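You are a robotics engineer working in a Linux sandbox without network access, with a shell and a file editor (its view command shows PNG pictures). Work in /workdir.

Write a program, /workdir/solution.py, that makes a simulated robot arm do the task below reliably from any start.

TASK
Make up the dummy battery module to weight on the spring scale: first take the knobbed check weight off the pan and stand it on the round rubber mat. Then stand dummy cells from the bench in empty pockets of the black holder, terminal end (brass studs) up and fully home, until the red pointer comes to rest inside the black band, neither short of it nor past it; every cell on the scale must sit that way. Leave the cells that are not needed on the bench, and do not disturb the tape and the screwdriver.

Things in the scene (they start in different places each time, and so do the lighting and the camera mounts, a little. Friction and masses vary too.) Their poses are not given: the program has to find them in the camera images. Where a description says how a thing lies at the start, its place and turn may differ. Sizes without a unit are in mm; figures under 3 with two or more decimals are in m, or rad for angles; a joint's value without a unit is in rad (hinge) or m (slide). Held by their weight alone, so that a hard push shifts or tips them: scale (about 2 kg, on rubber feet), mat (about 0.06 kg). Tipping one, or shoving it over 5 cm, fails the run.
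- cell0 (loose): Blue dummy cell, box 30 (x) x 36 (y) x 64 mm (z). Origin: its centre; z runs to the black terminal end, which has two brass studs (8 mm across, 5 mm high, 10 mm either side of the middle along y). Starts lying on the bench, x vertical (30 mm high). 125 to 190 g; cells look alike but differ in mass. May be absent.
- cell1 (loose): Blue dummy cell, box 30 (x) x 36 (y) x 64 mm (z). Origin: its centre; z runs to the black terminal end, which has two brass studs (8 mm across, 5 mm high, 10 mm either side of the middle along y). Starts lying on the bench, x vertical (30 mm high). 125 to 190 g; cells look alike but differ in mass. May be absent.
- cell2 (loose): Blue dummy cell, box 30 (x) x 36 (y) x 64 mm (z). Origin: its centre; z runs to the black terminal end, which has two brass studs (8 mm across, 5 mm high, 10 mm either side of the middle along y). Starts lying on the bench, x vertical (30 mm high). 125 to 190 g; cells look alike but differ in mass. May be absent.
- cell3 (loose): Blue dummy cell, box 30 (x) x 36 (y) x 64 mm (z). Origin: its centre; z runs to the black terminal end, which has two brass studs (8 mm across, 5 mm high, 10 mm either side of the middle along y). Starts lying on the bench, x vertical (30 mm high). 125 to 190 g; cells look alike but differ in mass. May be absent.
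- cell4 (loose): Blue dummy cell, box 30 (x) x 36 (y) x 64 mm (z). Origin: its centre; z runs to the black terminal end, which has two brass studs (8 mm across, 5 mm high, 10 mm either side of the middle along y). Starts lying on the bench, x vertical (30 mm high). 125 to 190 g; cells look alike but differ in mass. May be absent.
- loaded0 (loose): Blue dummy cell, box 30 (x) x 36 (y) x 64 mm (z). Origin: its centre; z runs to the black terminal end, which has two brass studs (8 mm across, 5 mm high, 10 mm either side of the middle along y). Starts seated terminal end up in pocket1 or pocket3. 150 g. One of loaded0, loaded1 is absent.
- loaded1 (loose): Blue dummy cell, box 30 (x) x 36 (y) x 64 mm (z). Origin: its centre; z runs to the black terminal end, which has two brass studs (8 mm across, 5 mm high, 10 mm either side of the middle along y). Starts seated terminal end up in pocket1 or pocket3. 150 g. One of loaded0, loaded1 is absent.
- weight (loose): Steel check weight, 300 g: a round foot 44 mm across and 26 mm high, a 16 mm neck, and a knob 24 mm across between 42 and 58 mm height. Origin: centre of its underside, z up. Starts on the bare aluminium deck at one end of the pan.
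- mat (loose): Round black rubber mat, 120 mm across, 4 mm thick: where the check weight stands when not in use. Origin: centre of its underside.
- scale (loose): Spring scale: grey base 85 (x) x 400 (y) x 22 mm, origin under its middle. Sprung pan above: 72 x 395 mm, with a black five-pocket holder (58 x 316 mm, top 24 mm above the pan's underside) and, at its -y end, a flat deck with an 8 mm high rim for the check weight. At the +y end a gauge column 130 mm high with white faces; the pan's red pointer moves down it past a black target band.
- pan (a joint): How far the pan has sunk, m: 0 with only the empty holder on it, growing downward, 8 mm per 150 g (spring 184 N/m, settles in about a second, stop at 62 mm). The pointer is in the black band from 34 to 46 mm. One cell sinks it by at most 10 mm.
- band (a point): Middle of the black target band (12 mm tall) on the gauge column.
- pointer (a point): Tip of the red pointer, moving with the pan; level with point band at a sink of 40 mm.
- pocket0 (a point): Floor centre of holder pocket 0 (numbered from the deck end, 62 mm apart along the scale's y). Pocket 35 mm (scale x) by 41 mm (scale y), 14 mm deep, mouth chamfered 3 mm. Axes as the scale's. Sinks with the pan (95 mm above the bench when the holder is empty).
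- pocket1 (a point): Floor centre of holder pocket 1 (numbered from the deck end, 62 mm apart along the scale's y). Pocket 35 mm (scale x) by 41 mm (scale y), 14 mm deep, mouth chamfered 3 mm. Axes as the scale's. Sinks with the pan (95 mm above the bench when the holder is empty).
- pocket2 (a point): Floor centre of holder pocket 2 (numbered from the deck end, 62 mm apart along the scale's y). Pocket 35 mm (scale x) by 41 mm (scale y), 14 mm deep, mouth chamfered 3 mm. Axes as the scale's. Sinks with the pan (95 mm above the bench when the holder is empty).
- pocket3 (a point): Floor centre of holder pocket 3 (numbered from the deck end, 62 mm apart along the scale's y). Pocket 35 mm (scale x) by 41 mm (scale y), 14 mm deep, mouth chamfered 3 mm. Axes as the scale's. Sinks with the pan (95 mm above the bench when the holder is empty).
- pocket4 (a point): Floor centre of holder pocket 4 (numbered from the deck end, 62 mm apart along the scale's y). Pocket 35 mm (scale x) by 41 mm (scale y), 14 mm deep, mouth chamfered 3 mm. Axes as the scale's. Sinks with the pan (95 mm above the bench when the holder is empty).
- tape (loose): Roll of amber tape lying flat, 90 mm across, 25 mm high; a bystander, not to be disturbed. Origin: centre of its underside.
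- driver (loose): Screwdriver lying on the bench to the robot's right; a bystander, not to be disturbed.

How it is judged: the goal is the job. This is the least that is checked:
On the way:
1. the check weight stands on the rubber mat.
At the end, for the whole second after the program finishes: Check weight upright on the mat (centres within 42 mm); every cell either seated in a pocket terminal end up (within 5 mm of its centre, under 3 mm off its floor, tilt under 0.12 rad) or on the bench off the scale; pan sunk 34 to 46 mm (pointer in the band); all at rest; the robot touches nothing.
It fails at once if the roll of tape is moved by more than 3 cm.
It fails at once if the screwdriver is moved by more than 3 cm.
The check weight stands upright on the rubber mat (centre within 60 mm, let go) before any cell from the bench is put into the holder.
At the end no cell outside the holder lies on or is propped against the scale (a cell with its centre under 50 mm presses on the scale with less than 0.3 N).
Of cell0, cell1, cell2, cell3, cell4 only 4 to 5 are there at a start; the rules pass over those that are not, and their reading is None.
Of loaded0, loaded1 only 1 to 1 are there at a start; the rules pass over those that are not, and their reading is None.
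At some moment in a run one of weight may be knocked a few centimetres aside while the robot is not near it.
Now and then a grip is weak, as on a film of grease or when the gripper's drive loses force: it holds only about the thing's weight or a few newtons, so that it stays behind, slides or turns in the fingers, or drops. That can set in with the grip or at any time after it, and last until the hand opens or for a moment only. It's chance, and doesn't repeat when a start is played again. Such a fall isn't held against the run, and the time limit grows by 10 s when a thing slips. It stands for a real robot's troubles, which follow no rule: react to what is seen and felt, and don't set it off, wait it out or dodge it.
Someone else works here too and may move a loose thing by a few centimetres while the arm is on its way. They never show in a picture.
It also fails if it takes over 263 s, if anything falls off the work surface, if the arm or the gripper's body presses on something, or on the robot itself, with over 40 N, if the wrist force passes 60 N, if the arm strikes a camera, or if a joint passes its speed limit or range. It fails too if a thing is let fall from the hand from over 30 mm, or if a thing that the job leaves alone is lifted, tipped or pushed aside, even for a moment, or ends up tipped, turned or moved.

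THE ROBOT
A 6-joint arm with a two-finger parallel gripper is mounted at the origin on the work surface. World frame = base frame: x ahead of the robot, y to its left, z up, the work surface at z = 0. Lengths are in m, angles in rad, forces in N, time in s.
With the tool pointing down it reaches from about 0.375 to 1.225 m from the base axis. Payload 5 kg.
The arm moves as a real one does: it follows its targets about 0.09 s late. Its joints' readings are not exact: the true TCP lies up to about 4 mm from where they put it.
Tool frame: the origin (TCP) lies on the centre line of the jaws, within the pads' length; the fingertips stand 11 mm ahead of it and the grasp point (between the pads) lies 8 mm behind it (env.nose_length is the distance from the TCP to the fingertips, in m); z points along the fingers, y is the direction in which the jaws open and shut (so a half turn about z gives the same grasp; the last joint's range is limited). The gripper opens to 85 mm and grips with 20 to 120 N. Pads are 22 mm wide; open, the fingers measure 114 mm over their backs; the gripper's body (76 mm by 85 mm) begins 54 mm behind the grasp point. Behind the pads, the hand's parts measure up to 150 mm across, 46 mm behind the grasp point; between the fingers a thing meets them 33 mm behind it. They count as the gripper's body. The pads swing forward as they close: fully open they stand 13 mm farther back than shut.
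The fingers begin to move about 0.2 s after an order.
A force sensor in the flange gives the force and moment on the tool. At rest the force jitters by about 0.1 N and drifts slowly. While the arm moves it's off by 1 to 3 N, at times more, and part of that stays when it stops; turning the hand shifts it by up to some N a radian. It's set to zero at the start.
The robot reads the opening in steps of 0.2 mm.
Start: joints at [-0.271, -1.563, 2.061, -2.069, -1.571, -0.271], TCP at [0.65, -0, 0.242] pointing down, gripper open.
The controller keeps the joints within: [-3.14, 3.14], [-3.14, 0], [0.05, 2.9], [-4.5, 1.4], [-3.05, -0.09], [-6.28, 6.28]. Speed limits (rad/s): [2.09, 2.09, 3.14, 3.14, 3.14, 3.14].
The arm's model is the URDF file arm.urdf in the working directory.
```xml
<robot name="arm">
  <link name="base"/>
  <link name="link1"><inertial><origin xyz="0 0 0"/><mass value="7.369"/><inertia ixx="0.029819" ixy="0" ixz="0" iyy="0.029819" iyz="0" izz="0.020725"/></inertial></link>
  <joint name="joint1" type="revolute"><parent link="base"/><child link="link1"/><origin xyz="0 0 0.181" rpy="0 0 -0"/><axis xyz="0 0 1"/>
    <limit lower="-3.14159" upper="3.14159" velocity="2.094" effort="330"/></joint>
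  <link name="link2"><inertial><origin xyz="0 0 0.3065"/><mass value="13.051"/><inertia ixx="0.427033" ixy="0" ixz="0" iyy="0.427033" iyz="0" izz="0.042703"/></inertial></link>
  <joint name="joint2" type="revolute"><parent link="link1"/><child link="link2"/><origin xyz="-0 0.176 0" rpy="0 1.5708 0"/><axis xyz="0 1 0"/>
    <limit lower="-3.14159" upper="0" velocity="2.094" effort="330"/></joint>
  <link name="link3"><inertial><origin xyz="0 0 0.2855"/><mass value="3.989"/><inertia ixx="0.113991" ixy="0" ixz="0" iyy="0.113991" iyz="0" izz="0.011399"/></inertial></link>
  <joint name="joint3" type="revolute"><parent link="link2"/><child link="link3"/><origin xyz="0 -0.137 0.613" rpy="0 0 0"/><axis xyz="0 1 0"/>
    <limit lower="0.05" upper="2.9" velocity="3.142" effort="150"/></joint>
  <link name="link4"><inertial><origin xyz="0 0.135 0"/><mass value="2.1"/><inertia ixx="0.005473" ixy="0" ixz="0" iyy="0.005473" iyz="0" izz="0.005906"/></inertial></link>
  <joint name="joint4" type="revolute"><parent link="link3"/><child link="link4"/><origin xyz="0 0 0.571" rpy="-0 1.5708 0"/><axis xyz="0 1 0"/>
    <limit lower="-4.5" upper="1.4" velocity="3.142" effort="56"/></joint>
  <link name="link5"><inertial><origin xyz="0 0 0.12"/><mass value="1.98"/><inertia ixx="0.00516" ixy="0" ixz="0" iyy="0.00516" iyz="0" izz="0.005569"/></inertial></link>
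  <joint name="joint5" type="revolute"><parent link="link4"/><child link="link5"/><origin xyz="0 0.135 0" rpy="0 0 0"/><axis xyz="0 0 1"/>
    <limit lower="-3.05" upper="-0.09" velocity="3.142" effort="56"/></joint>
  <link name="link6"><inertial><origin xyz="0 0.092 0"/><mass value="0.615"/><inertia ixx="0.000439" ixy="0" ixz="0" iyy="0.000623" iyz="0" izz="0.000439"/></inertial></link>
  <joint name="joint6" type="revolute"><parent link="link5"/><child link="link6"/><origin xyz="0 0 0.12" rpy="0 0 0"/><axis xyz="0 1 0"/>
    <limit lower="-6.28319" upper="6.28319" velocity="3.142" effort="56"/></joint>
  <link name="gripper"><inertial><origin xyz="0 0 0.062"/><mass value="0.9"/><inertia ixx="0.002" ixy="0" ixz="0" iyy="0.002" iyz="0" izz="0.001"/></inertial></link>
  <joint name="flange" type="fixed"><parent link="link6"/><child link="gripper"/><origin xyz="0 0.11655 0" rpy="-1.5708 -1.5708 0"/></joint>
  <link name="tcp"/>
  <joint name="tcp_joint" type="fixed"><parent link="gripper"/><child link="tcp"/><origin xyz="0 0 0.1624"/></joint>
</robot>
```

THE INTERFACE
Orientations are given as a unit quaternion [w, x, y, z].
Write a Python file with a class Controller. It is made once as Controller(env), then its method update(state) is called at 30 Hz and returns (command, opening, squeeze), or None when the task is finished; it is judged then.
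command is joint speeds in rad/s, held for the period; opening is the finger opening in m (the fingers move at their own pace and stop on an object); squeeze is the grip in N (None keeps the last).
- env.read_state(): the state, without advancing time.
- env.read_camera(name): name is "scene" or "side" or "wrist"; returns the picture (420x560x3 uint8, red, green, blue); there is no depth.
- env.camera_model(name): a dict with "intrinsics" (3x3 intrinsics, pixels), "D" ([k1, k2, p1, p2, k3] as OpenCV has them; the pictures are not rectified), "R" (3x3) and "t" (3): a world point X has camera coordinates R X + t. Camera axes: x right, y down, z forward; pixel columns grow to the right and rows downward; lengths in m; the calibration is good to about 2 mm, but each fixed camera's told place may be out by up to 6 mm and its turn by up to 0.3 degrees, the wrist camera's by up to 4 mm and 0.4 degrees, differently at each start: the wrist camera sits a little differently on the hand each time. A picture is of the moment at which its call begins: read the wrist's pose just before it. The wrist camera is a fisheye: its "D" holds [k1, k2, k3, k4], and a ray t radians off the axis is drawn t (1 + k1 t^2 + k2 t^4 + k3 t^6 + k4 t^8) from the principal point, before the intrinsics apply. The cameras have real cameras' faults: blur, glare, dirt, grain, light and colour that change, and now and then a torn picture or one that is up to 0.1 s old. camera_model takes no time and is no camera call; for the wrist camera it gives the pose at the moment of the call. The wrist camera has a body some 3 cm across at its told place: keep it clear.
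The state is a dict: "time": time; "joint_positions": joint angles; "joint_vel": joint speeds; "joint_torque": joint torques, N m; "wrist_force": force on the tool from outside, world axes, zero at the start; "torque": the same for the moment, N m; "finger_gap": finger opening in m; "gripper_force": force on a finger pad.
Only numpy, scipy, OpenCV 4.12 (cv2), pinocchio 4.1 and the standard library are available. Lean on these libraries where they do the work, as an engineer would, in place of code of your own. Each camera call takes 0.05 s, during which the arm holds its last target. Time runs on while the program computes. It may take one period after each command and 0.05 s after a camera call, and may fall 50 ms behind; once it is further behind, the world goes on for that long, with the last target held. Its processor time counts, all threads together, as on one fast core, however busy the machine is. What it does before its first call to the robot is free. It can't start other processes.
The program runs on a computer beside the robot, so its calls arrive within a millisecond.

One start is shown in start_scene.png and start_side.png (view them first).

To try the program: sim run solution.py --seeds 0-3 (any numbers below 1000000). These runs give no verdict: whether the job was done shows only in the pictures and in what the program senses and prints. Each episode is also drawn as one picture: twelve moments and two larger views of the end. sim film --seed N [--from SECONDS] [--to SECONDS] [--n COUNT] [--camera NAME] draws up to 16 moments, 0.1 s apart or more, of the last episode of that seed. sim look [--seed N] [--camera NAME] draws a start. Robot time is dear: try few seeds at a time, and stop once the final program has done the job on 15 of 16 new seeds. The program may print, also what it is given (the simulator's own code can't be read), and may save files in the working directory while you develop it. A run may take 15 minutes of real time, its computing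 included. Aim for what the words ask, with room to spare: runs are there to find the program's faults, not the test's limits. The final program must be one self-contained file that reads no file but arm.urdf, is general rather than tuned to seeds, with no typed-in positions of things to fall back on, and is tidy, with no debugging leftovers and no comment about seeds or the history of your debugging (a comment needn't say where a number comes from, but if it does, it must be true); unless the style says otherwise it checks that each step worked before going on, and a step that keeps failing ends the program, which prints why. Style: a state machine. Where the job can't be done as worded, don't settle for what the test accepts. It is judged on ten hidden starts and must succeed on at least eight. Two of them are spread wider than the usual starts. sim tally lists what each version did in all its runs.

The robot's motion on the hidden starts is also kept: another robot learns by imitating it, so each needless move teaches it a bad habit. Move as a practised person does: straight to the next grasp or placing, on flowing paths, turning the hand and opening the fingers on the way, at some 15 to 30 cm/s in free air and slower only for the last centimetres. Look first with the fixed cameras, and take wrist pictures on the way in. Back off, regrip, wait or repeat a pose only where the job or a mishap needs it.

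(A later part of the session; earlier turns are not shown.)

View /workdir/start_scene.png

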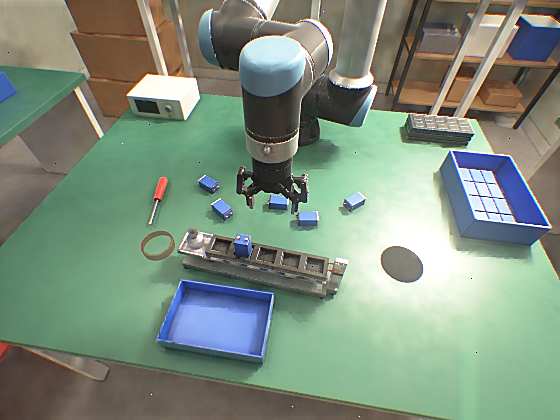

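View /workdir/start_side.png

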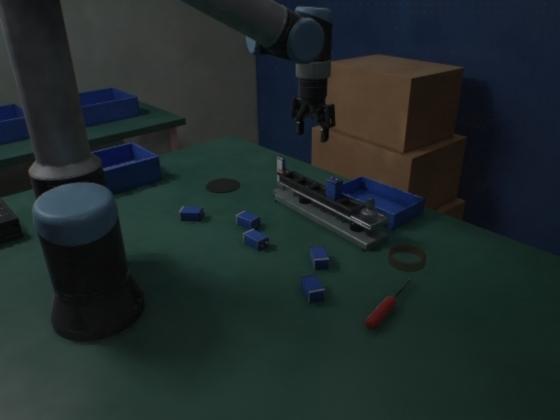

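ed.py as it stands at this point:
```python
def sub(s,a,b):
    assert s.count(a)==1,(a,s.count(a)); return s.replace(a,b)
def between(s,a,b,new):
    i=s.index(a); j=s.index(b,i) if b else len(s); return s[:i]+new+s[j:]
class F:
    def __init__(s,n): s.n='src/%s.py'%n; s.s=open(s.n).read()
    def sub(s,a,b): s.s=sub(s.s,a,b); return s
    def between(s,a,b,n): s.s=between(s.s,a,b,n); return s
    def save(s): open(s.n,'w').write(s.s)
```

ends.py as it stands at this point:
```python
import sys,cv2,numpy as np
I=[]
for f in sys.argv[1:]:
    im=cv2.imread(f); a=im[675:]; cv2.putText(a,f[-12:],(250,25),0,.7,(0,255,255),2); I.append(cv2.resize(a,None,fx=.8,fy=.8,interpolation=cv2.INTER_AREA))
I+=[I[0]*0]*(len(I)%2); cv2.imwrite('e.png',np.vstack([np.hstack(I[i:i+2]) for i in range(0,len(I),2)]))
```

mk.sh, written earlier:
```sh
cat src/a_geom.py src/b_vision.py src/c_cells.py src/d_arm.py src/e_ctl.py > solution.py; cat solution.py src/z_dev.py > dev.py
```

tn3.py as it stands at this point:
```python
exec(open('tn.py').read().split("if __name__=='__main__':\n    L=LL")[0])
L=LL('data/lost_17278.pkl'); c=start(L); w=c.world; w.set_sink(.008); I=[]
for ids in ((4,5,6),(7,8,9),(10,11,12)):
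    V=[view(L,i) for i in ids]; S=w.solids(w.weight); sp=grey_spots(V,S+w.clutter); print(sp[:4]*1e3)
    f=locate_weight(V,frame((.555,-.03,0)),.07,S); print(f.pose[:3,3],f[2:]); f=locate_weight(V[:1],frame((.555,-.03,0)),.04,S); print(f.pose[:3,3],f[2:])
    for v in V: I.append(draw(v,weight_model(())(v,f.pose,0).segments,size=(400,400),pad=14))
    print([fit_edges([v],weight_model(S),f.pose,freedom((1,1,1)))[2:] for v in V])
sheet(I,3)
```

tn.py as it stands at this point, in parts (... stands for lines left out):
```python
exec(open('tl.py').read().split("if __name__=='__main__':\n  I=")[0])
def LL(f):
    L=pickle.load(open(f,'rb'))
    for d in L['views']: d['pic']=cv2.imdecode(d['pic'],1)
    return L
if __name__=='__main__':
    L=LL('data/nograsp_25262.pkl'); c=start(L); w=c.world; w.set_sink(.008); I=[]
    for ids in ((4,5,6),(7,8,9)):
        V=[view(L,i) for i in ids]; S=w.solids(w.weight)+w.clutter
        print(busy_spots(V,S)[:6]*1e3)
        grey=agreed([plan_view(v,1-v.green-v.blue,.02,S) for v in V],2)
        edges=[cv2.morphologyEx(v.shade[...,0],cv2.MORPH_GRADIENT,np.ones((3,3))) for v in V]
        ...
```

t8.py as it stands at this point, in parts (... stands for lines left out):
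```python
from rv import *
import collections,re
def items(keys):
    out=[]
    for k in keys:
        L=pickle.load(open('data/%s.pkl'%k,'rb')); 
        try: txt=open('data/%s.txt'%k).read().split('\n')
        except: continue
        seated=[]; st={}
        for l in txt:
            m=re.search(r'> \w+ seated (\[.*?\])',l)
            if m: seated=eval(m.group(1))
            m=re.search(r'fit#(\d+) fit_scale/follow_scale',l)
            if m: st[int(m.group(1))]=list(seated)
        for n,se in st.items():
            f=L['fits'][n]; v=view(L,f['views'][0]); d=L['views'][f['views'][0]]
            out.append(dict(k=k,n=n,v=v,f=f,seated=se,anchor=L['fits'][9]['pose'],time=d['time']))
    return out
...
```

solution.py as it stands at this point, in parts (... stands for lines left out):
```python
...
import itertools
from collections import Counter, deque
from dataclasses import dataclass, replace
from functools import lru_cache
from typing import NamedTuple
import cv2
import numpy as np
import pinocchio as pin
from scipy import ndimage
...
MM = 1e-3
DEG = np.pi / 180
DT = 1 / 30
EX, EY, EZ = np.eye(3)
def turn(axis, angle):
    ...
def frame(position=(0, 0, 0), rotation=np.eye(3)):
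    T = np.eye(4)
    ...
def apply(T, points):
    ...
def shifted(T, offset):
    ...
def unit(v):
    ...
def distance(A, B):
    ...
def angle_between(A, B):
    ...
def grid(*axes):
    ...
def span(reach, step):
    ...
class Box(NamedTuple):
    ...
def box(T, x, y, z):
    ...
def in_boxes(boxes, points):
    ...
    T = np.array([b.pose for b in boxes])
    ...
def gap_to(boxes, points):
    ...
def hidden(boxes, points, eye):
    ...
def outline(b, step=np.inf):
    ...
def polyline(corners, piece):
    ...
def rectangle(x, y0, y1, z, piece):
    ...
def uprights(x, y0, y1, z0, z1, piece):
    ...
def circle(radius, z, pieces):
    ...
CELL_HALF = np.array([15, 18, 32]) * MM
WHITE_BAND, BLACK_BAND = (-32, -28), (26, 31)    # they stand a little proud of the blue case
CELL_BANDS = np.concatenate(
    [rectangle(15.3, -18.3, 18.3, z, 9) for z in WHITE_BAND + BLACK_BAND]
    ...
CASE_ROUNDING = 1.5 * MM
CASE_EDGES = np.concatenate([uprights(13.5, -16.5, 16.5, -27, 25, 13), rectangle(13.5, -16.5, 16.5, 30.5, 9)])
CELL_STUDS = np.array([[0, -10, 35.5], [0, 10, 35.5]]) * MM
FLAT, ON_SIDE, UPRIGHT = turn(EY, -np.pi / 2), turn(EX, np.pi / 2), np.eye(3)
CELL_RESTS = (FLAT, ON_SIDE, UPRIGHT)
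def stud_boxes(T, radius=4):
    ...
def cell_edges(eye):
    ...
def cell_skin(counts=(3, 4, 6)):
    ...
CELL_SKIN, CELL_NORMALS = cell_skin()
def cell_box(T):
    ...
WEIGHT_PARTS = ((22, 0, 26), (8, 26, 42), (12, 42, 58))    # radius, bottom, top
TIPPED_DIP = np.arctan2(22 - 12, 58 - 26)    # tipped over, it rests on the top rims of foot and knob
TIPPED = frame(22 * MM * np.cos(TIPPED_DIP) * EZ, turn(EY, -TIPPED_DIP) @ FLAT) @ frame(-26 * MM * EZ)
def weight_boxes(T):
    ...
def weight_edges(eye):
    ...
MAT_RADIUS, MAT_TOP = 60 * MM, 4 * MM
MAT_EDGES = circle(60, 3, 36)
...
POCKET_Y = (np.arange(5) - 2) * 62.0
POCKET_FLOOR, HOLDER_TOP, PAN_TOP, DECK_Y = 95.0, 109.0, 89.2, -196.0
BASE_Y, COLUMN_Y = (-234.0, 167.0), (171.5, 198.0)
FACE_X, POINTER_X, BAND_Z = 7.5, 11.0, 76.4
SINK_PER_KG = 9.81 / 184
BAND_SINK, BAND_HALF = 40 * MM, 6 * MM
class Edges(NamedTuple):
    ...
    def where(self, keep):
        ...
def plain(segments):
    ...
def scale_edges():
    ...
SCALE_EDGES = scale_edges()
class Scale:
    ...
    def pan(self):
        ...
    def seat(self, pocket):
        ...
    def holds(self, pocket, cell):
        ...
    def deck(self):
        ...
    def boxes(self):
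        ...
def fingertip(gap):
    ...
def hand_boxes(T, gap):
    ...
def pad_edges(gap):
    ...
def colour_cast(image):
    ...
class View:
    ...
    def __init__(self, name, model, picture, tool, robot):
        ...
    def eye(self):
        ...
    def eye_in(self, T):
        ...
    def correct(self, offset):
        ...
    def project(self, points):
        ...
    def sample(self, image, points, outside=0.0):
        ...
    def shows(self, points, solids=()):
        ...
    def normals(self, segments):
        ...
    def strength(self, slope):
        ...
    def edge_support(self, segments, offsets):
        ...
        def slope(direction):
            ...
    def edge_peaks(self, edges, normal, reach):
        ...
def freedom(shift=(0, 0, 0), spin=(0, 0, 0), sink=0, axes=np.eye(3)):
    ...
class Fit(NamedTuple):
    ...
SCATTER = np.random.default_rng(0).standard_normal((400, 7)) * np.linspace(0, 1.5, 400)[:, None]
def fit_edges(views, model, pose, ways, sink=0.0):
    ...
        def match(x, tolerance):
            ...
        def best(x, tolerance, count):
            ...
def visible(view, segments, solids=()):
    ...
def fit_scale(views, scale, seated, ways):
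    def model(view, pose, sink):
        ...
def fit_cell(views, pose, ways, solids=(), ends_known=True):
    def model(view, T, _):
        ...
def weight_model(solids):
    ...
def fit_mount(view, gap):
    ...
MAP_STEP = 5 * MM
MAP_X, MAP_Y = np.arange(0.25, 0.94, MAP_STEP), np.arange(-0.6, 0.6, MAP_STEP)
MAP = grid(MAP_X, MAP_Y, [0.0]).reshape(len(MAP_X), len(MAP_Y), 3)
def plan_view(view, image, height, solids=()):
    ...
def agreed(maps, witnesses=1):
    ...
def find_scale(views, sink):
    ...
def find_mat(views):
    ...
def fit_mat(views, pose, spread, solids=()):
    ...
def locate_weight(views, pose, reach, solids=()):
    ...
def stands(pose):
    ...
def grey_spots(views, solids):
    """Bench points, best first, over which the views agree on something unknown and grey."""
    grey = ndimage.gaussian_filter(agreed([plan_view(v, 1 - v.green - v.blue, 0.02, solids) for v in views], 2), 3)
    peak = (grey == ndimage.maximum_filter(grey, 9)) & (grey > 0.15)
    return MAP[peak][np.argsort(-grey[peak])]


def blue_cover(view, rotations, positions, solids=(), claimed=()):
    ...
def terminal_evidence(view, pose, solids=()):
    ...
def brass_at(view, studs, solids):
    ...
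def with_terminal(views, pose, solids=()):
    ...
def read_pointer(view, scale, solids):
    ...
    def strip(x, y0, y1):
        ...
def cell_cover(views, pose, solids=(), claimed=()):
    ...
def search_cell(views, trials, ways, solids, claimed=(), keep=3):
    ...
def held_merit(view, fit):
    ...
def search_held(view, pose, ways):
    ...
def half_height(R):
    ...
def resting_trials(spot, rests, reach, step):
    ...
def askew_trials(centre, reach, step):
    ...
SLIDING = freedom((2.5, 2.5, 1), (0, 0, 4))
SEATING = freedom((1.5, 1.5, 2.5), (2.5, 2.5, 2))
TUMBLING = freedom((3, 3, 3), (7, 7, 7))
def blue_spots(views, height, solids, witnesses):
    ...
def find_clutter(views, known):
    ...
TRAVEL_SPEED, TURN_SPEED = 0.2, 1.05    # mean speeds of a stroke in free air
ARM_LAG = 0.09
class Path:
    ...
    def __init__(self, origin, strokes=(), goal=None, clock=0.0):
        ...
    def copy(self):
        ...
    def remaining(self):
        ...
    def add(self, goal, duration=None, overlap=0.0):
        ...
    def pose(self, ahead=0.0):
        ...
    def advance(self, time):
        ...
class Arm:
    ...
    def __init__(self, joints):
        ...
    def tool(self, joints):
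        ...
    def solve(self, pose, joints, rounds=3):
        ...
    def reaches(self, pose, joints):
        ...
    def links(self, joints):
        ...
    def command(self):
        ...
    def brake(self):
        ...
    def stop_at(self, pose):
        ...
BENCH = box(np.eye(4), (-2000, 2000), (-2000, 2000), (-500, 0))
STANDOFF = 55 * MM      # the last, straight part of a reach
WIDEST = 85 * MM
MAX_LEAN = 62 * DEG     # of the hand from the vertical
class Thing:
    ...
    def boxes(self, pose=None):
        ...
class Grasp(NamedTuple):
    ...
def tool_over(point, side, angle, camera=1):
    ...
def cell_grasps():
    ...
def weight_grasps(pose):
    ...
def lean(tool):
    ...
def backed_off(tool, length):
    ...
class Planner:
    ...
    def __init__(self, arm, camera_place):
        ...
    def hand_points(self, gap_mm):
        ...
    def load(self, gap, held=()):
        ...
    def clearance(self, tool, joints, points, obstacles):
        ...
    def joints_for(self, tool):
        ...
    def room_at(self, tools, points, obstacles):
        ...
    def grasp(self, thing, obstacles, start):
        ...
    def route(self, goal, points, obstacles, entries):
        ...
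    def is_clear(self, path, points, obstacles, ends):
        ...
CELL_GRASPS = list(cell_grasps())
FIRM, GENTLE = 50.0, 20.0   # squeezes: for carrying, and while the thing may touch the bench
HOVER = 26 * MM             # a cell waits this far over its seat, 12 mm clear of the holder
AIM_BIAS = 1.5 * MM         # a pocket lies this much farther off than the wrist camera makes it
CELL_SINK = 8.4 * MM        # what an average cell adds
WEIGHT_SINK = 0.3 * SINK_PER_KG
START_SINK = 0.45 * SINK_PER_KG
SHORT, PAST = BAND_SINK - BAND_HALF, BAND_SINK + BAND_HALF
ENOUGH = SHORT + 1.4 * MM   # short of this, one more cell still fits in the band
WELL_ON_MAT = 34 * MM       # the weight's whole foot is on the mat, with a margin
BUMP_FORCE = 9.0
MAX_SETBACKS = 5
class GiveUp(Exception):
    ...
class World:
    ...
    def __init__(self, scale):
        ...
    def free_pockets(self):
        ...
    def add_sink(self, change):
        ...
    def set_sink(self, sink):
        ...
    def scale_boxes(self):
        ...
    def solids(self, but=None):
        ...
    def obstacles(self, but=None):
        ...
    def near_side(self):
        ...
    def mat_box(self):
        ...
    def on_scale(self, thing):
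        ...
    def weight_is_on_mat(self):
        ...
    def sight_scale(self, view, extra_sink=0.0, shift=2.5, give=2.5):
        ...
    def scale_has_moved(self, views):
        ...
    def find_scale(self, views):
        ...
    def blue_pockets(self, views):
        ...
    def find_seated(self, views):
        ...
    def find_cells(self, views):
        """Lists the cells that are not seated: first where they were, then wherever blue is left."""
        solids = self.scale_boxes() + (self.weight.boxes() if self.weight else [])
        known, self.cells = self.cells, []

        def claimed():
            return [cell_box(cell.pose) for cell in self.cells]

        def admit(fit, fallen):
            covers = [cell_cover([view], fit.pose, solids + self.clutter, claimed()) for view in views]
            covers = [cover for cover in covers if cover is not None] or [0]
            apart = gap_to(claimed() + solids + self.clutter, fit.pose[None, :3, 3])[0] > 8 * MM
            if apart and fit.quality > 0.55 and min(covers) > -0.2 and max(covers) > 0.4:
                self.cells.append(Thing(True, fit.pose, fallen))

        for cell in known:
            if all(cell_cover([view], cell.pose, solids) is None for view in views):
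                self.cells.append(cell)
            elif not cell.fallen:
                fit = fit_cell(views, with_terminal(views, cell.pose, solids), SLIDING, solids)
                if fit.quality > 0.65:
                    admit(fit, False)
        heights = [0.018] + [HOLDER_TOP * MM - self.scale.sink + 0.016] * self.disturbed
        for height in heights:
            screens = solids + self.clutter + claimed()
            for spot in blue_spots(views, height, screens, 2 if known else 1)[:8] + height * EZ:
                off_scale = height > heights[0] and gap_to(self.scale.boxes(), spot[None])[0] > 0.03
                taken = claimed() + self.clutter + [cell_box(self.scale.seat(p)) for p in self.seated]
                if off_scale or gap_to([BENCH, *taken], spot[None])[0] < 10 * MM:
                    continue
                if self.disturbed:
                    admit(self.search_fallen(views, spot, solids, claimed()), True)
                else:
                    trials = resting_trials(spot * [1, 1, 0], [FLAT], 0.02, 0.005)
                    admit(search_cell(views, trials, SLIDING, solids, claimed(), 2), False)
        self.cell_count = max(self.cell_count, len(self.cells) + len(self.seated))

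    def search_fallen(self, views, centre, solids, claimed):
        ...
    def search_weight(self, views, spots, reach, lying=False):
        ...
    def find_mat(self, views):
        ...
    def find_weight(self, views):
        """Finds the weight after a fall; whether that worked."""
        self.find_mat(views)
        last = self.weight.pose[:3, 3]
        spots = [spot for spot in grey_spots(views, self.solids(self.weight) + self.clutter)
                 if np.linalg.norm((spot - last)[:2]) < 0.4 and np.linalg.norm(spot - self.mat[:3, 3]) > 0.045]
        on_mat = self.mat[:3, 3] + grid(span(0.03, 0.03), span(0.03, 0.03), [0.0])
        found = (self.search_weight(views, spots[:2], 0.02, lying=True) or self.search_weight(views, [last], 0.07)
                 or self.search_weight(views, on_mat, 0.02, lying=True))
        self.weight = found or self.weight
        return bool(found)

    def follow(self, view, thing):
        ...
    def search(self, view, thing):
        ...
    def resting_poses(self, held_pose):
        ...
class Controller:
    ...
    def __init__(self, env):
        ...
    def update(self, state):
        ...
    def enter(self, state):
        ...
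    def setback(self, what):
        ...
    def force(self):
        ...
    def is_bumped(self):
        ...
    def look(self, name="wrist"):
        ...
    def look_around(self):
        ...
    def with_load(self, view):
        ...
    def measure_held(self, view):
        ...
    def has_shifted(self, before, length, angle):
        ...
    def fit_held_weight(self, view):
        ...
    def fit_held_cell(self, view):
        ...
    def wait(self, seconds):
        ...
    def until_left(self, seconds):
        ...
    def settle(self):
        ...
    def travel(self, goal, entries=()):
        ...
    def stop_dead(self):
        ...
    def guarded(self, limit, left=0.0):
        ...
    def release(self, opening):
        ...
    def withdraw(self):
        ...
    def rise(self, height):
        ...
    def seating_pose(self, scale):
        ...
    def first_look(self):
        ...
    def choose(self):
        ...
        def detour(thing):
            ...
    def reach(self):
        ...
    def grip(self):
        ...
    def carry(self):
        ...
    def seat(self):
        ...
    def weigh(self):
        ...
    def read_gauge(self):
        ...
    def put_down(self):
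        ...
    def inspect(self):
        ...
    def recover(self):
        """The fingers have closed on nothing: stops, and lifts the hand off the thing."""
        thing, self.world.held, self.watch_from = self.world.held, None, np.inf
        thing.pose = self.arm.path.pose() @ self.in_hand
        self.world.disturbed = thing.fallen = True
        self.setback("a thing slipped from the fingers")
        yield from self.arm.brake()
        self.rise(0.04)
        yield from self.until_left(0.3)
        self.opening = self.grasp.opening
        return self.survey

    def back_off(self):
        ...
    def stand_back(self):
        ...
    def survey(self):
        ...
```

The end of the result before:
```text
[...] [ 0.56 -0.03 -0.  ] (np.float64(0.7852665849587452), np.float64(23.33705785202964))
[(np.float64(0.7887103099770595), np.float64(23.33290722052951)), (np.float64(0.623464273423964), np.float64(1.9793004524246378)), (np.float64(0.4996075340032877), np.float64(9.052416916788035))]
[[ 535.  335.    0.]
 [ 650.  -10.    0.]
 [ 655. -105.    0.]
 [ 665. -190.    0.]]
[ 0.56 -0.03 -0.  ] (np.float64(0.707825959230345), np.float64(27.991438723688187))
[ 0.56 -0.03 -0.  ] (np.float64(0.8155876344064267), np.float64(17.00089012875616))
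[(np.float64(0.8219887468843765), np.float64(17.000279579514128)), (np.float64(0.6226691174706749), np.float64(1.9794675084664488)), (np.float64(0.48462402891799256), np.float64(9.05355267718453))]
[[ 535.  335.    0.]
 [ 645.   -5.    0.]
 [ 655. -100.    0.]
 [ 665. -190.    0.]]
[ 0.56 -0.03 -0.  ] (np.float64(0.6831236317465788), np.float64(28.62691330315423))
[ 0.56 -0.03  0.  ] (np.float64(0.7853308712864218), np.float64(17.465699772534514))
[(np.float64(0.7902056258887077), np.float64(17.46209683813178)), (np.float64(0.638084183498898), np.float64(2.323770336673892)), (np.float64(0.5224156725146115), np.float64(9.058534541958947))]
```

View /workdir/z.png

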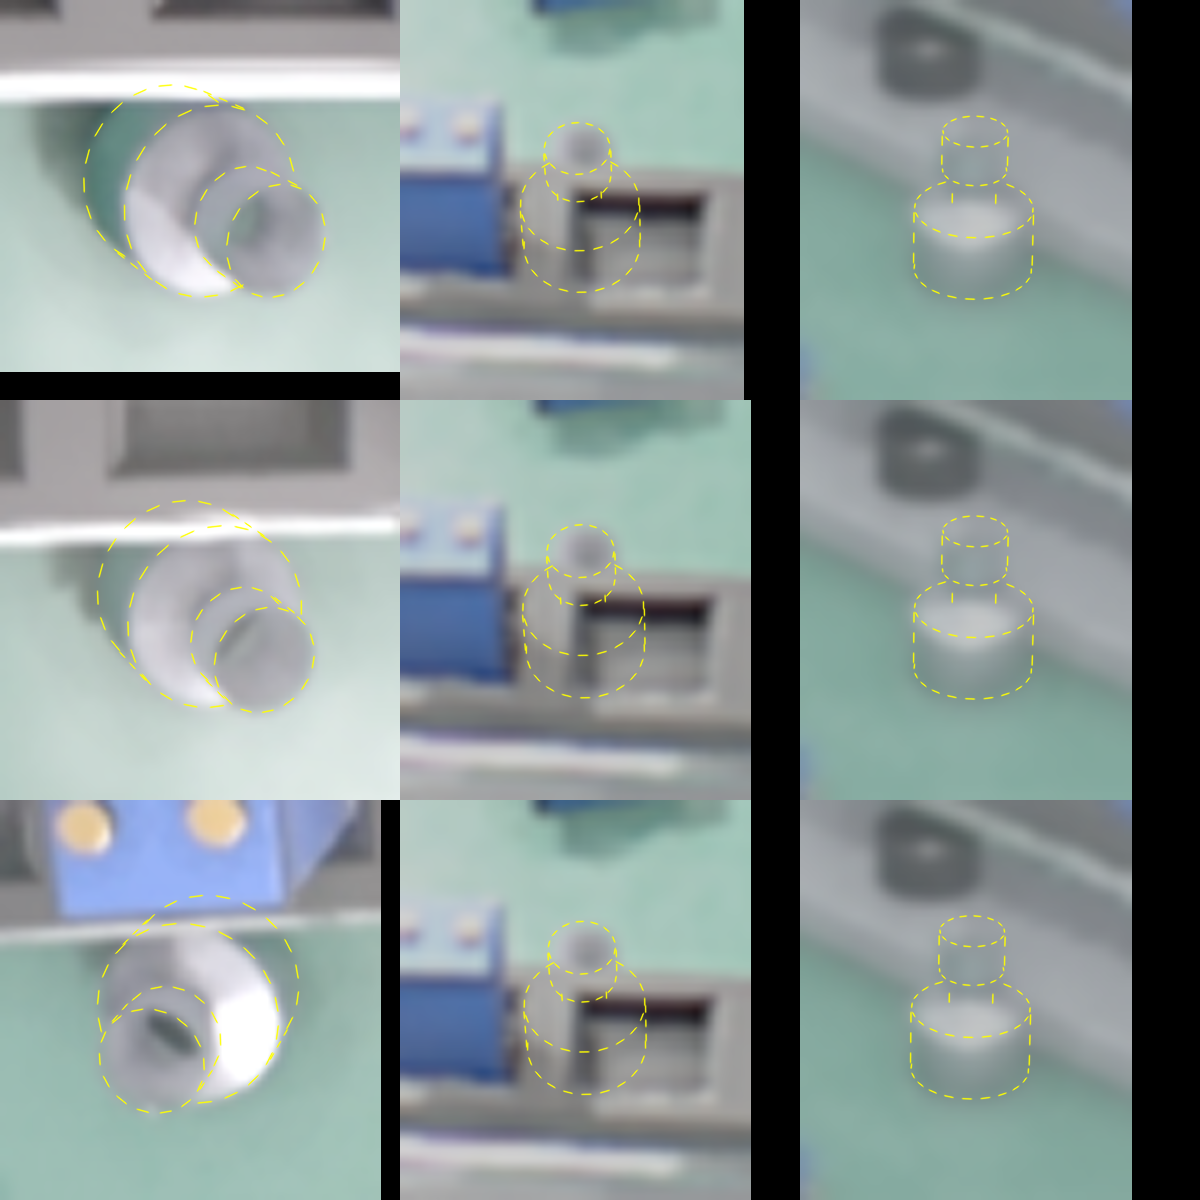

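```bash
cd /workdir && cat > p18.py <<'E'
from ed import *
b=F('b_vision')
b.between('    """Bench points, best first, over which the views agree on something unknown and grey.',"    return MAP[peak][np.argsort(-grey",'''    """Bench points, best first, over which the views show something unknown and grey."""
    maps = [plan_view(v, 1 - v.green - v.blue, 0.02, solids) for v in views]
    grey = ndimage.gaussian_filter(np.nansum(maps, 0) / np.maximum(np.isfinite(maps).sum(0), 1.5), 3)
    peak = (grey == ndimage.maximum_filter(grey, 9)) & (grey > 0.15)
''').save()
e=F('e_ctl')
e.between("        last = self.weight.pose[:3, 3]\n        spots = [spot","        self.weight = found or",'''        last, mat = self.weight.pose[:3, 3] * [1, 1, 0], self.mat[:3, 3]
        solids = self.solids(self.weight) + self.clutter
        grey = [spot for spot in grey_spots(views, solids) if np.linalg.norm(spot - last) < 0.3
                and np.linalg.norm(spot - mat) > 0.045 and gap_to(solids, spot[None])[0] > 0.012]
        tiles = grid(span(1, 1), span(1, 1), [0.0])
        found = (self.search_weight(views, last + 0.05 * tiles, 0.026)
                 or self.search_weight(views, grey[:3], 0.02, lying=True))
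        if not found and np.linalg.norm(last - mat) < 0.2:
            found = self.search_weight(views, mat + 0.03 * tiles, 0.02, lying=True)
''')
e.sub("thing.pose = self.arm.path.pose() @ self.in_hand\n        self.world.disturbed","thing.pose = self.recent[len(self.recent) // 3][1] @ self.in_hand\n        self.world.disturbed")
e.between("            covers = [cover for cover in covers if cover is not None] or [0]","        heights = [0.018]",'''            covers = sorted([cover for cover in covers if cover is not None] or [0])[-2:]
            apart = gap_to(claimed() + solids + self.clutter, fit.pose[None, :3, 3])[0] > 8 * MM
            if apart and fit.quality > 0.55 and covers[0] > -0.2 and covers[-1] > 0.4:
                self.cells.append(Thing(True, fit.pose, fallen))

        for cell in known:
            if all(cell_cover([view], cell.pose, solids) is None for view in views):
                self.cells.append(cell)
            elif not cell.fallen:
                pose = with_terminal(views, cell.pose, solids)
                fit = max((fit_cell(some, pose, SLIDING, solids) for some in (views, views[1:])),
                          key=lambda f: f.quality)
                if fit.quality > 0.63:
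                    admit(fit, False)
''')
e.sub("""                    admit(self.search_fallen(views, spot, solids, claimed()), True)
""","""                    admit(self.search_fallen(views, spot, solids, claimed()), True)
""")
e.save()
E
python3 p18.py; sh mk.sh; cat > tn3.py <<'E'
exec(open('tn.py').read().split("if __name__=='__main__':\n    L=LL")[0])
for fn,p in (('lost_17278',(.55,0,.1)),('lost_17278',(.53,.12,.1)),('nograsp_25262',(.528,-.07,.1))):
  L=LL('data/%s.pkl'%fn); c=start(L); w=c.world; w.set_sink(.008)
  for ids in ((4,5,6),(7,8,9),(10,11,12)):
    V=[view(L,i) for i in ids]; w.weight=Thing(False,frame(p),True); t=time.process_time(); print(fn,w.find_weight(V),w.weight.pose[:3,3]*1e3,w.weight.pose[2,2].round(2),round(time.process_time()-t,1), c.planner.grasp(w.weight,w.obstacles(w.weight),c.arm.path.goal) is not None)
L=LL('data/lost_97168.pkl'); c=start(L); w=c.world; w.set_sink(.008); w.disturbed=True; w.weight.pose=w.mat
for ids in ((12,13,14),(15,16,17),(18,19,20),(48,49,50)):
    if ids[0]==48: w.seated=[0,1,2,3]; w.set_sink(.032)
    t=time.process_time(); w.find_cells([view(L,i) for i in ids]); print([(*(x.pose[:3,3]*1e3).round().tolist(),x.fallen) for x in w.cells],time.process_time()-t)
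E
python3 tn3.py; python3 tl.py | grep -v sink
```

```text
lost_17278 True [560.69 -27.74  -0.85] 1.0 0.8 True
lost_17278 True [560.53 -27.76  -0.81] 1.0 0.8 True
lost_17278 True [558.82 -26.85  -0.86] 1.0 0.9 True
lost_17278 True [560.81 -27.57  -0.61] 1.0 0.9 True
lost_17278 True [560.57 -27.63  -0.68] 1.0 0.9 True
lost_17278 True [559.04 -27.16  -0.58] 1.0 0.9 True
nograsp_25262 True [ 542.88 -112.71   28.46] -0.29 1.5 False
nograsp_25262 True [ 541.38 -109.8    28.79] -0.3 1.9 False
nograsp_25262 True [ 542.93 -113.45   28.48] -0.29 1.4 False
[(465.0, -259.0, 16.0, False), (494.0, -155.0, 16.0, False), (413.0, 104.0, 16.0, False), (439.0, -6.0, 16.0, False)] 0.22168881600000034
[(465.0, -259.0, 16.0, False), (493.0, -155.0, 16.0, False), (413.0, 105.0, 16.0, False), (439.0, -6.0, 16.0, False)] 1.0121592379999989
[(465.0, -258.0, 17.0, False), (493.0, -155.0, 16.0, False), (413.0, 105.0, 16.0, False), (439.0, -6.0, 16.0, False)] 1.0387425089999986
[(413.0, 105.0, 16.0, False)] 1.1130074200000024
97168 1.09s [661.52 -23.17  -0.21] [3] 5 4
19730 1.09s [606.81  -5.48  -2.2 ] [3] 5 4
23083 1.05s [646.87 -44.61   2.04] [1] 4 4
01527 1.13s [649.65  28.25  -0.34] [1] 5 4
26462 1.02s [655.19  19.41  -0.29] [3] 4 4
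25262 0.95s [622.44  59.85   0.36] [1] 5 4
48104 0.94s [654.63 -28.38   1.93] [3] 4 4
24339 0.99s [641.01  18.38   0.79] [1] 5 6
17278 0.95s [626.66   4.67  -2.12] [1] 5 4
```

```bash
cd /workdir && sim run dev.py --seeds 10-13
```

```text
seed 10: ran (51.63 s, 7.88 s of it while the program computed)
  peaks (forces smoothed over 0.04 s; joint_speed as a share of its limit): {'wrist_N': 8.27, 'joint_speed': 0.68}
  printed:
    41.0 s: the weight was not seen on the mat
    Done: 5 cells seated, pointer at 44.1 mm.
    log 42936
seed 11: ran (42.81 s, 1.34 s of it while the program computed)
  peaks (forces smoothed over 0.04 s; joint_speed as a share of its limit): {'wrist_N': 6.89, 'joint_speed': 0.69}; upsets: ['weight knocked at 28.3 s']
  printed:
    Done: 5 cells seated, pointer at 39.8 mm.
    log 05376
seed 12: ran (42.78 s, 1.19 s of it while the program computed)
  peaks (forces smoothed over 0.04 s; joint_speed as a share of its limit): {'wrist_N': 6.36, 'joint_speed': 0.68}; upsets: ['weight knocked at 12.1 s']
  printed:
    Done: 5 cells seated, pointer at 44.6 mm.
    log 85224
seed 13: ran (48.02 s, 1.37 s of it while the program computed)
  peaks (forces smoothed over 0.04 s; joint_speed as a share of its limit): {'wrist_N': 13.49, 'joint_speed': 0.69}; upsets: ['mat was moved 32 mm at 4.7 s']
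  printed:
    6.1 s: the mat was not where it had been seen
    38.0 s: a cell had to be put down on the bench
    Done: 5 cells seated, pointer at 38.6 mm.
    log 36579
seed 10 drawn, picture: /workdir/pics/film_31_10.png
seed 11 drawn, picture: /workdir/pics/film_31_11.png
seed 12 drawn, picture: /workdir/pics/film_31_12.png
seed 13 drawn, picture: /workdir/pics/film_31_13.png
4 run
```

```bash
cd /workdir && sed -n '/^ 40\./,$p' data/run_42936.txt | grep -v 'q=0.[0-4]' | cut -c1-150 | head -50; grep 'mat\|##' data/run_36579.txt | cut -c1-150; grep -h 'inspect\|find_mat\|search_weight' data/run_05376.txt data/run_85224.txt| cut -c1-150; grep -h 'home\|pointer' data/run_{42936,05376,85224,36579}.txt; python3 ends.py pics/film_31_*
```

View /workdir/e.png

```text
 40.04    fit#106 fit_scale/sight_scale [39] q=0.63 [669.7 -43.    1.1] d [-1.2 -2.   0.3] 0.3deg sink 44.3
 40.04    fit#107 fit_cell/weigh [39] q=0.82 [681.7  80.9  82.3] d [ 1.  0. -1.] 1.1deg 
 40.04    home 4 [ 1.   0.1 -1. ] tilt 0.6
 40.04 > choose seated [3, 0, 1, 2, 4] cells [] 
 40.04 > read_gauge seated [3, 0, 1, 2, 4] cells  
 40.76    fit#108 fit_scale/sight_scale [40] q=0.70 [669.9 -43.2   1.4] d [-1.1 -2.2  0.6] 0.3deg sink 43.7
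 40.76    pointer 44.25 fit 43.67
 40.84    fit#109 fit_scale/sight_scale [41] q=0.71 [669.8 -43.3   1.5] d [-1.1 -2.2  0.7] 0.3deg sink 43.7
 40.84    pointer 44.5 fit 43.71
 40.92    fit#110 fit_scale/sight_scale [42] q=0.70 [669.9 -43.3   1.4] d [-1.  -2.3  0.6] 0.3deg sink 43.6
 40.92    pointer 44.75 fit 43.63
 40.92 > choose seated [3, 0, 1, 2, 4] cells [] 
 40.92 > inspect seated [3, 0, 1, 2, 4] cells  
 41.04    fit#111 fit_scale/inspect [43, 44, 45] q=0.67 [671.2 -42.9  -0.1] d [ 0.2 -1.9 -0.8] 0.2deg sink 42.6
 41.04    fit#112 fit_mat/find_mat [43, 44, 45] q=0.67 [558.1 378.    0. ] d [-2.3 -3.9  0. ] 0.0deg 
 41.04 ## 41.0 s: the weight was not seen on the mat
 41.04 > stand_back seated [3, 0, 1, 2, 4] cells  
 42.74 > survey seated [3, 0, 1, 2, 4] cells  
 43.04    fit#114 fit_scale/scale_has_moved [46, 47, 48] q=0.65 [669.8 -42.6  -1. ] d [-1.2 -1.6 -1.8] 0.1deg sink 43.4
 43.04    fit#115 fit_scale/scale_has_moved [46, 47, 48] q=0.65 [669.8 -42.8  -1.1] d [-1.2 -1.8 -1.8] 0.1deg sink 43.4
 43.04    fit#123 fit_cell/find_seated [46, 47, 48] q=0.70 [ 658.5 -166.3   83.3] d [-1.9 -1.7 -0.4] 1.4deg 
 43.04    home 0 [-1.7 -1.8 -0.4] tilt 1.4
 43.04    fit#124 fit_cell/find_seated [46, 47, 48] q=0.66 [ 664.4 -103.9   82.9] d [-1.3 -1.1 -0.8] 1.4deg 
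 43.04    home 1 [-1.2 -1.2 -0.8] tilt 1.2
 43.04    fit#125 fit_cell/find_seated [46, 47, 48] q=0.69 [669.7 -42.4  81.8] d [-1.3 -1.3 -1.9] 1.8deg 
 43.04    home 2 [-1.2 -1.4 -1.9] tilt 1.8
 43.04    fit#126 fit_cell/find_seated [46, 47, 48] q=0.70 [675.5  20.   81.5] d [-0.7 -0.8 -2.1] 1.4deg 
 43.04    home 3 [-0.7 -0.8 -2.1] tilt 1.4
 43.04    fit#127 fit_cell/find_seated [46, 47, 48] q=0.68 [680.2  81.6  81.2] d [-1.3 -1.  -2.4] 2.2deg 
 43.04    home 4 [-1.2 -1.1 -2.4] tilt 2.0
 43.04    fit#128 fit_mat/find_mat [46, 47, 48] q=0.71 [562.5 380.5   0. ] d [4.4 2.4 0. ] 0.0deg 
 43.04    fit#133 locate_weight/search_weight [46, 47, 48] q=0.53 [565.6 378.1   4.7] d [-0.6  0.8  0.7] 0.0deg 
 43.04    fit#161 locate_weight/search_weight [46, 47, 48] q=0.56 [563.6 379.5   4.3] d [-0.4  0.5  0.3] 0.0deg 
 43.04    fit#163 locate_weight/search_weight [46, 47, 48] q=0.51 [578.9 370.4   4.3] d [-0.1  0.4  0.3] 0.0deg 
 43.04    fit#164 locate_weight/search_weight [46, 47, 48] q=0.52 [578.9 371.6   4.1] d [-0.1  0.1  0.1] 0.0deg 
 43.04    fit#218 locate_weight/search_weight [46, 47, 48] q=0.50 [565.3 378.4  33.2] d [0.3 0.4 0.4] 0.1deg 
 43.04    fit#233 locate_weight/search_weight [46, 47, 48] q=0.51 [553.7 341.2  32.9] d [0.  0.1 0.2] 0.1deg 
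 43.04    fit#243 locate_weight/search_weight [46, 47, 48] q=0.50 [549.6 397.8  32.9] d [0.4 0.4 0.1] 2.0deg 
 43.04    fit#254 locate_weight/search_weight [46, 47, 48] q=0.50 [565.3 378.4  33.2] d [0.3 0.4 0.4] 0.1deg 
 43.04    fit#272 locate_weight/search_weight [46, 47, 48] q=0.50 [565.3 378.4  33.2] d [0.3 0.4 0.4] 0.1deg 
 43.04 > choose seated [0, 1, 2, 3, 4] cells [] 
 43.04 > inspect seated [0, 1, 2, 3, 4] cells  
 49.79    fit#328 fit_scale/inspect [49, 50, 51] q=0.65 [669.8 -42.6  -1.5] d [-1.2 -1.6 -2.3] 0.1deg sink 42.6
 49.79    fit#329 fit_mat/find_mat [49, 50, 51] q=0.71 [562.5 380.5   0. ] d [0. 0. 0.] 0.0deg 
 49.79    fit#330 locate_weight/search_weight [49, 50, 51] q=0.55 [564.5 378.8   4.5] d [-0.5  0.8  0.5] 0.0deg 
 49.79 ## Done: 5 cells seated, pointer at 44.1 mm.
  0.00    fit#12 fit_mat/first_look [0, 1, 2] q=0.85 [520.8 376.7   0. ] d [ 0.8 -8.3  0. ] 0.0deg 
  5.78    fit#31 fit_mat/put_down [4] q=0.35 [510.3 351.7   0. ] d [-10.5 -24.9   0. ] 0.0deg 
  6.09 ## 6.1 s: the mat was not where it had been seen
  6.09    fit#32 fit_mat/find_mat [5, 6, 7] q=0.73 [501.7 355.    0. ] d [-19.1 -21.7   0. ] 0.0deg 
  6.88    fit#37 fit_mat/put_down [8] q=0.93 [503.  354.3   0. ] d [ 1.2 -0.7  0. ] 0.0deg 
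 37.96 ## 38.0 s: a cell had to be put down on the bench
 46.24    fit#175 fit_mat/find_mat [47, 48, 49] q=0.90 [500.2 352.5   0. ] d [-2.7 -1.8  0. ] 0.0deg 
 46.24 ## Done: 5 cells seated, pointer at 38.6 mm.
 40.92 > inspect seated [1, 0, 2, 3, 4] cells  
 41.04    fit#164 fit_scale/inspect [40, 41, 42] q=0.69 [668.9  13.4   0.6] d [-0.3  0.4 -1. ] 0.4deg sink 39.7
 41.04    fit#165 fit_mat/find_mat [40, 41, 42] q=0.82 [523.9 461.6   0. ] d [-0.3 -4.3  0. ] 0.0deg 
 41.04    fit#166 locate_weight/search_weight [40, 41, 42] q=0.77 [513.9 486.5   4.1] d [-0.  -0.1  0.1] 0.0deg 
 40.87 > inspect seated [1, 0, 2, 3, 4] cells  
 40.98    fit#111 fit_scale/inspect [43, 44, 45] q=0.71 [654.8  67.9   0.4] d [ 1.2 -0.5  1.9] 0.2deg sink 44.3
 40.98    fit#112 fit_mat/find_mat [43, 44, 45] q=0.77 [490.7 343.2   0. ] d [-1.4 -3.5  0. ] 0.0deg 
 40.98    fit#113 locate_weight/search_weight [43, 44, 45] q=0.70 [505.7 365.2   3. ] d [ 0.  -0.4 -1. ] 0.0deg 
 16.48    home 0 [ 1.1 -0.2  0.7] tilt 0.7
 24.16    home 1 [1.3 0.6 0.2] tilt 0.8
 31.48    home 2 [ 1.1  0.5 -0.1] tilt 0.5
 32.19    pointer 35.25 fit 34.51
 32.27    pointer 35.5 fit 34.43
 32.36    pointer 35.75 fit 34.49
 40.04    home 4 [ 1.   0.1 -1. ] tilt 0.6
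 40.76    pointer 44.25 fit 43.67
 40.84    pointer 44.5 fit 43.71
 40.92    pointer 44.75 fit 43.63
 43.04    home 0 [-1.7 -1.8 -0.4] tilt 1.4
 43.04    home 1 [-1.2 -1.2 -0.8] tilt 1.2
 43.04    home 2 [-1.2 -1.4 -1.9] tilt 1.8
 43.04    home 3 [-0.7 -0.8 -2.1] tilt 1.4
 43.04    home 4 [-1.2 -1.1 -2.4] tilt 2.0
 49.79 ## Done: 5 cells seated, pointer at 44.1 mm.
 16.88    home 0 [ 1.1 -0.2  0.4] tilt 0.5
 24.43    home 2 [1.3 0.2 0.1] tilt 0.7
 31.93    home 3 [ 1.   0.  -0.1] tilt 0.9
 40.04    home 4 [1.  0.8 0.5] tilt 0.5
 40.76    pointer 39.25 fit 40.19
 40.84    pointer 39.5 fit 40.20
 40.92    pointer 39.5 fit 40.19
 41.04 ## Done: 5 cells seated, pointer at 39.8 mm.
 15.55    home 0 [-0.1  0.  -0.1] tilt 1.0
 23.20    home 2 [ 1.1  0.6 -0.6] tilt 1.1
 30.62    home 3 [ 1.2  0.8 -0.1] tilt 1.0
 31.33    pointer 34.25 fit 35.46
 31.42    pointer 34.25 fit 35.47
 31.50    pointer 34.25 fit 35.47
 39.98    home 4 [ 1.6 -0.8 -1.5] tilt 0.4
 40.70    pointer 44.0 fit 45.15
 40.78    pointer 44.0 fit 45.24
 40.87    pointer 44.0 fit 45.21
 40.98 ## Done: 5 cells seated, pointer at 44.6 mm.
 16.46    home 0 [ 1.  -0.3  0.9] tilt 0.7
 23.88    home 2 [1.  0.1 0.4] tilt 0.1
 32.54    home 3 [ 1.  -0.   0.1] tilt 0.2
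 45.21    home 4 [ 1.1 -0.3  0.1] tilt 0.2
 45.96    pointer 38.25 fit 38.64
 46.04    pointer 38.5 fit 38.69
 46.12    pointer 38.5 fit 38.66
 46.24 ## Done: 5 cells seated, pointer at 38.6 mm.
```

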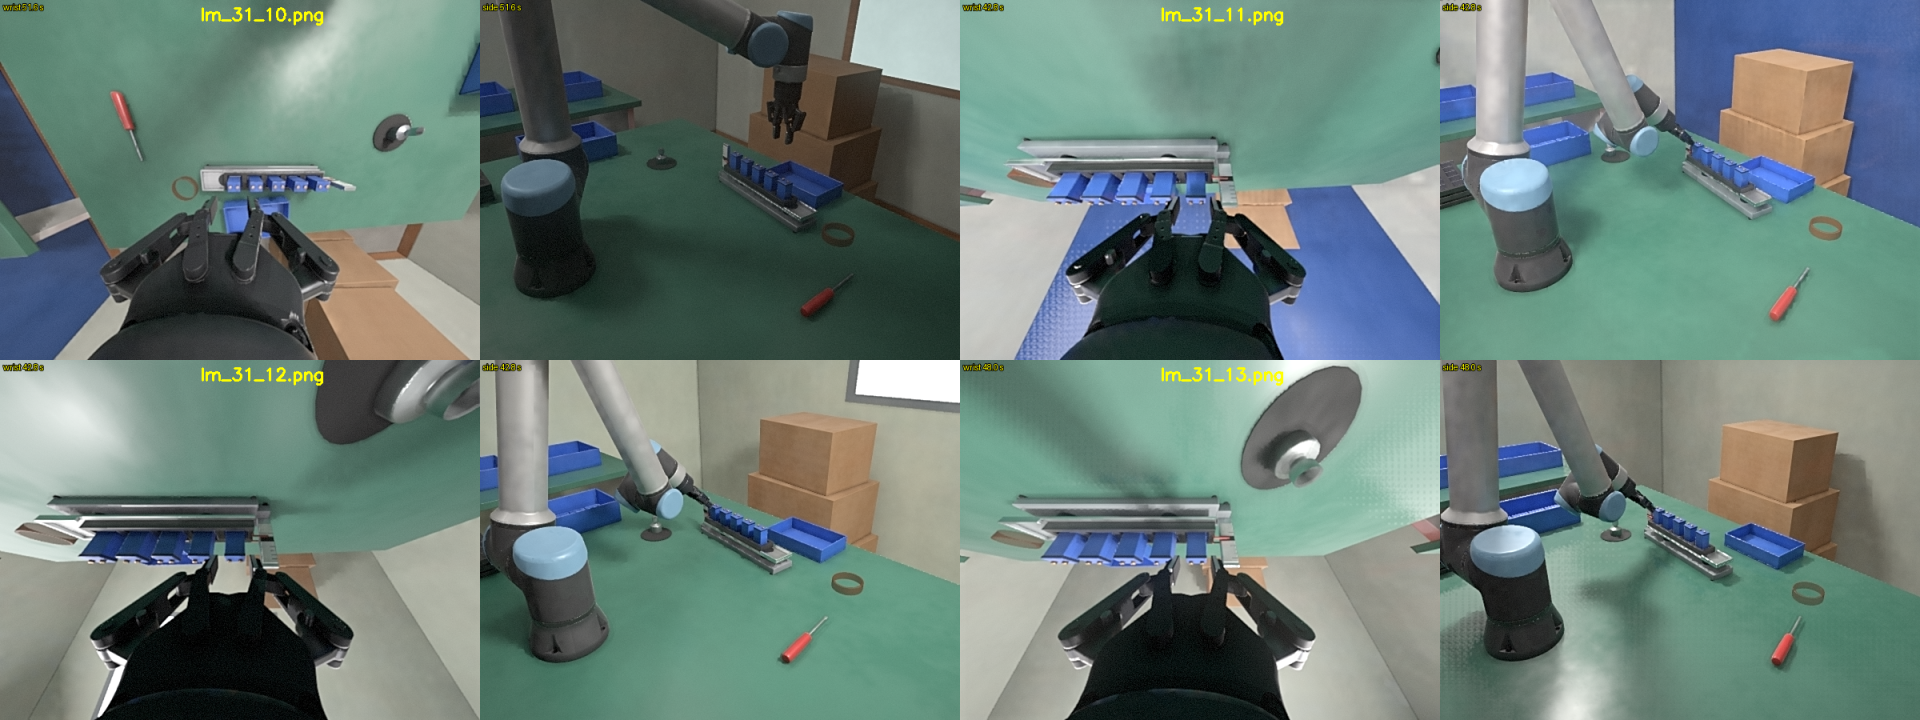

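```bash
cd /workdir && cat > ti.py <<'E'
exec(open('tl.py').read().split("if __name__=='__main__':\n  I=")[0])
I=[]
for k in ['42936','05376','85224','36579','48104','24339','23083','97168','26462']:
    L=load(k); F=[f for f in L['fits'] if 'inspect' in f['who'] and f['who'][0]=='fit_mat']
    for f in F[:2]:
        out=[]
        for i in f['views']:
            v=view(L,i); m=fit_mat([v],f['pose'],5); w=locate_weight([v],shifted(m.pose,MAT_TOP*EZ),.06)
            out.append('m%.2f/%2.0f w%.2f/%2.0f %s'%(m.quality,m.edges,w.quality,w.edges,((w.pose-m.pose)[:2,3]*1e3).round()))
            if k=='42936' and w.edges>1: I.append(draw(v,np.concatenate([weight_model(())(v,w.pose,0).segments,apply(m.pose,MAT_EDGES)]),size=(500,400),pad=6))
        print(k,' | '.join(out))
sheet(I,3)
E
python3 ti.py
```

View /workdir/z.png

```text
42936 m0.92/14 w0.33/27 [ 19. -40.] | m0.99/12 w0.76/12 [0. 0.] | m0.86/ 2 w0.37/ 3 [-60. -60.]
42936 m0.87/13 w0.66/13 [-2. -2.] | m0.99/12 w0.78/12 [0. 0.] | m0.84/ 8 w0.71/ 7 [2. 0.]
05376 m0.97/ 8 w0.00/ 0 [-60. -60.] | m0.89/12 w0.84/12 [-10.  23.] | m0.89/ 5 w0.41/ 3 [-5. 32.]
85224 m0.78/18 w0.74/40 [15. 22.] | m0.96/10 w0.76/11 [13. 22.] | m0.90/ 8 w0.51/ 6 [10. 20.]
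36579 m0.90/30 w0.79/45 [2. 1.] | m0.90/11 w0.75/10 [0. 0.] | m0.93/ 7 w0.67/ 3 [-2. -7.]
48104 m0.89/ 5 w0.00/ 0 [-60. -60.] | m0.90/12 w0.75/11 [-2. 30.] | m0.00/ 0 w0.00/ 0 [-60. -60.]
24339 m0.97/13 w0.20/40 [ 27. -35.] | m0.89/12 w0.74/10 [-40.  13.] | m0.81/ 8 w0.70/ 7 [-40.  13.]
24339 m0.88/35 w0.81/38 [-0.  0.] | m0.95/12 w0.81/11 [-2.  0.] | m0.83/ 8 w0.78/ 7 [-0.  3.]
23083 m0.51/ 5 w0.00/ 0 [-60. -60.] | m0.99/13 w0.78/13 [ 27. -18.] | m0.00/ 0 w0.00/ 0 [-60. -60.]
97168 m0.00/ 0 w0.00/ 0 [-60. -60.] | m0.97/12 w0.74/12 [ 10. -35.] | m0.88/ 5 w0.56/ 2 [ 15. -35.]
97168 m0.95/35 w0.82/38 [-0. -0.] | m0.93/12 w0.77/12 [ 0. -2.] | m0.84/ 7 w0.75/ 6 [5. 5.]
26462 m0.96/ 8 w0.00/ 0 [-60. -60.] | m0.94/12 w0.81/10 [-2.  2.] | m0.97/ 2 w0.46/ 3 [-60. -60.]
```

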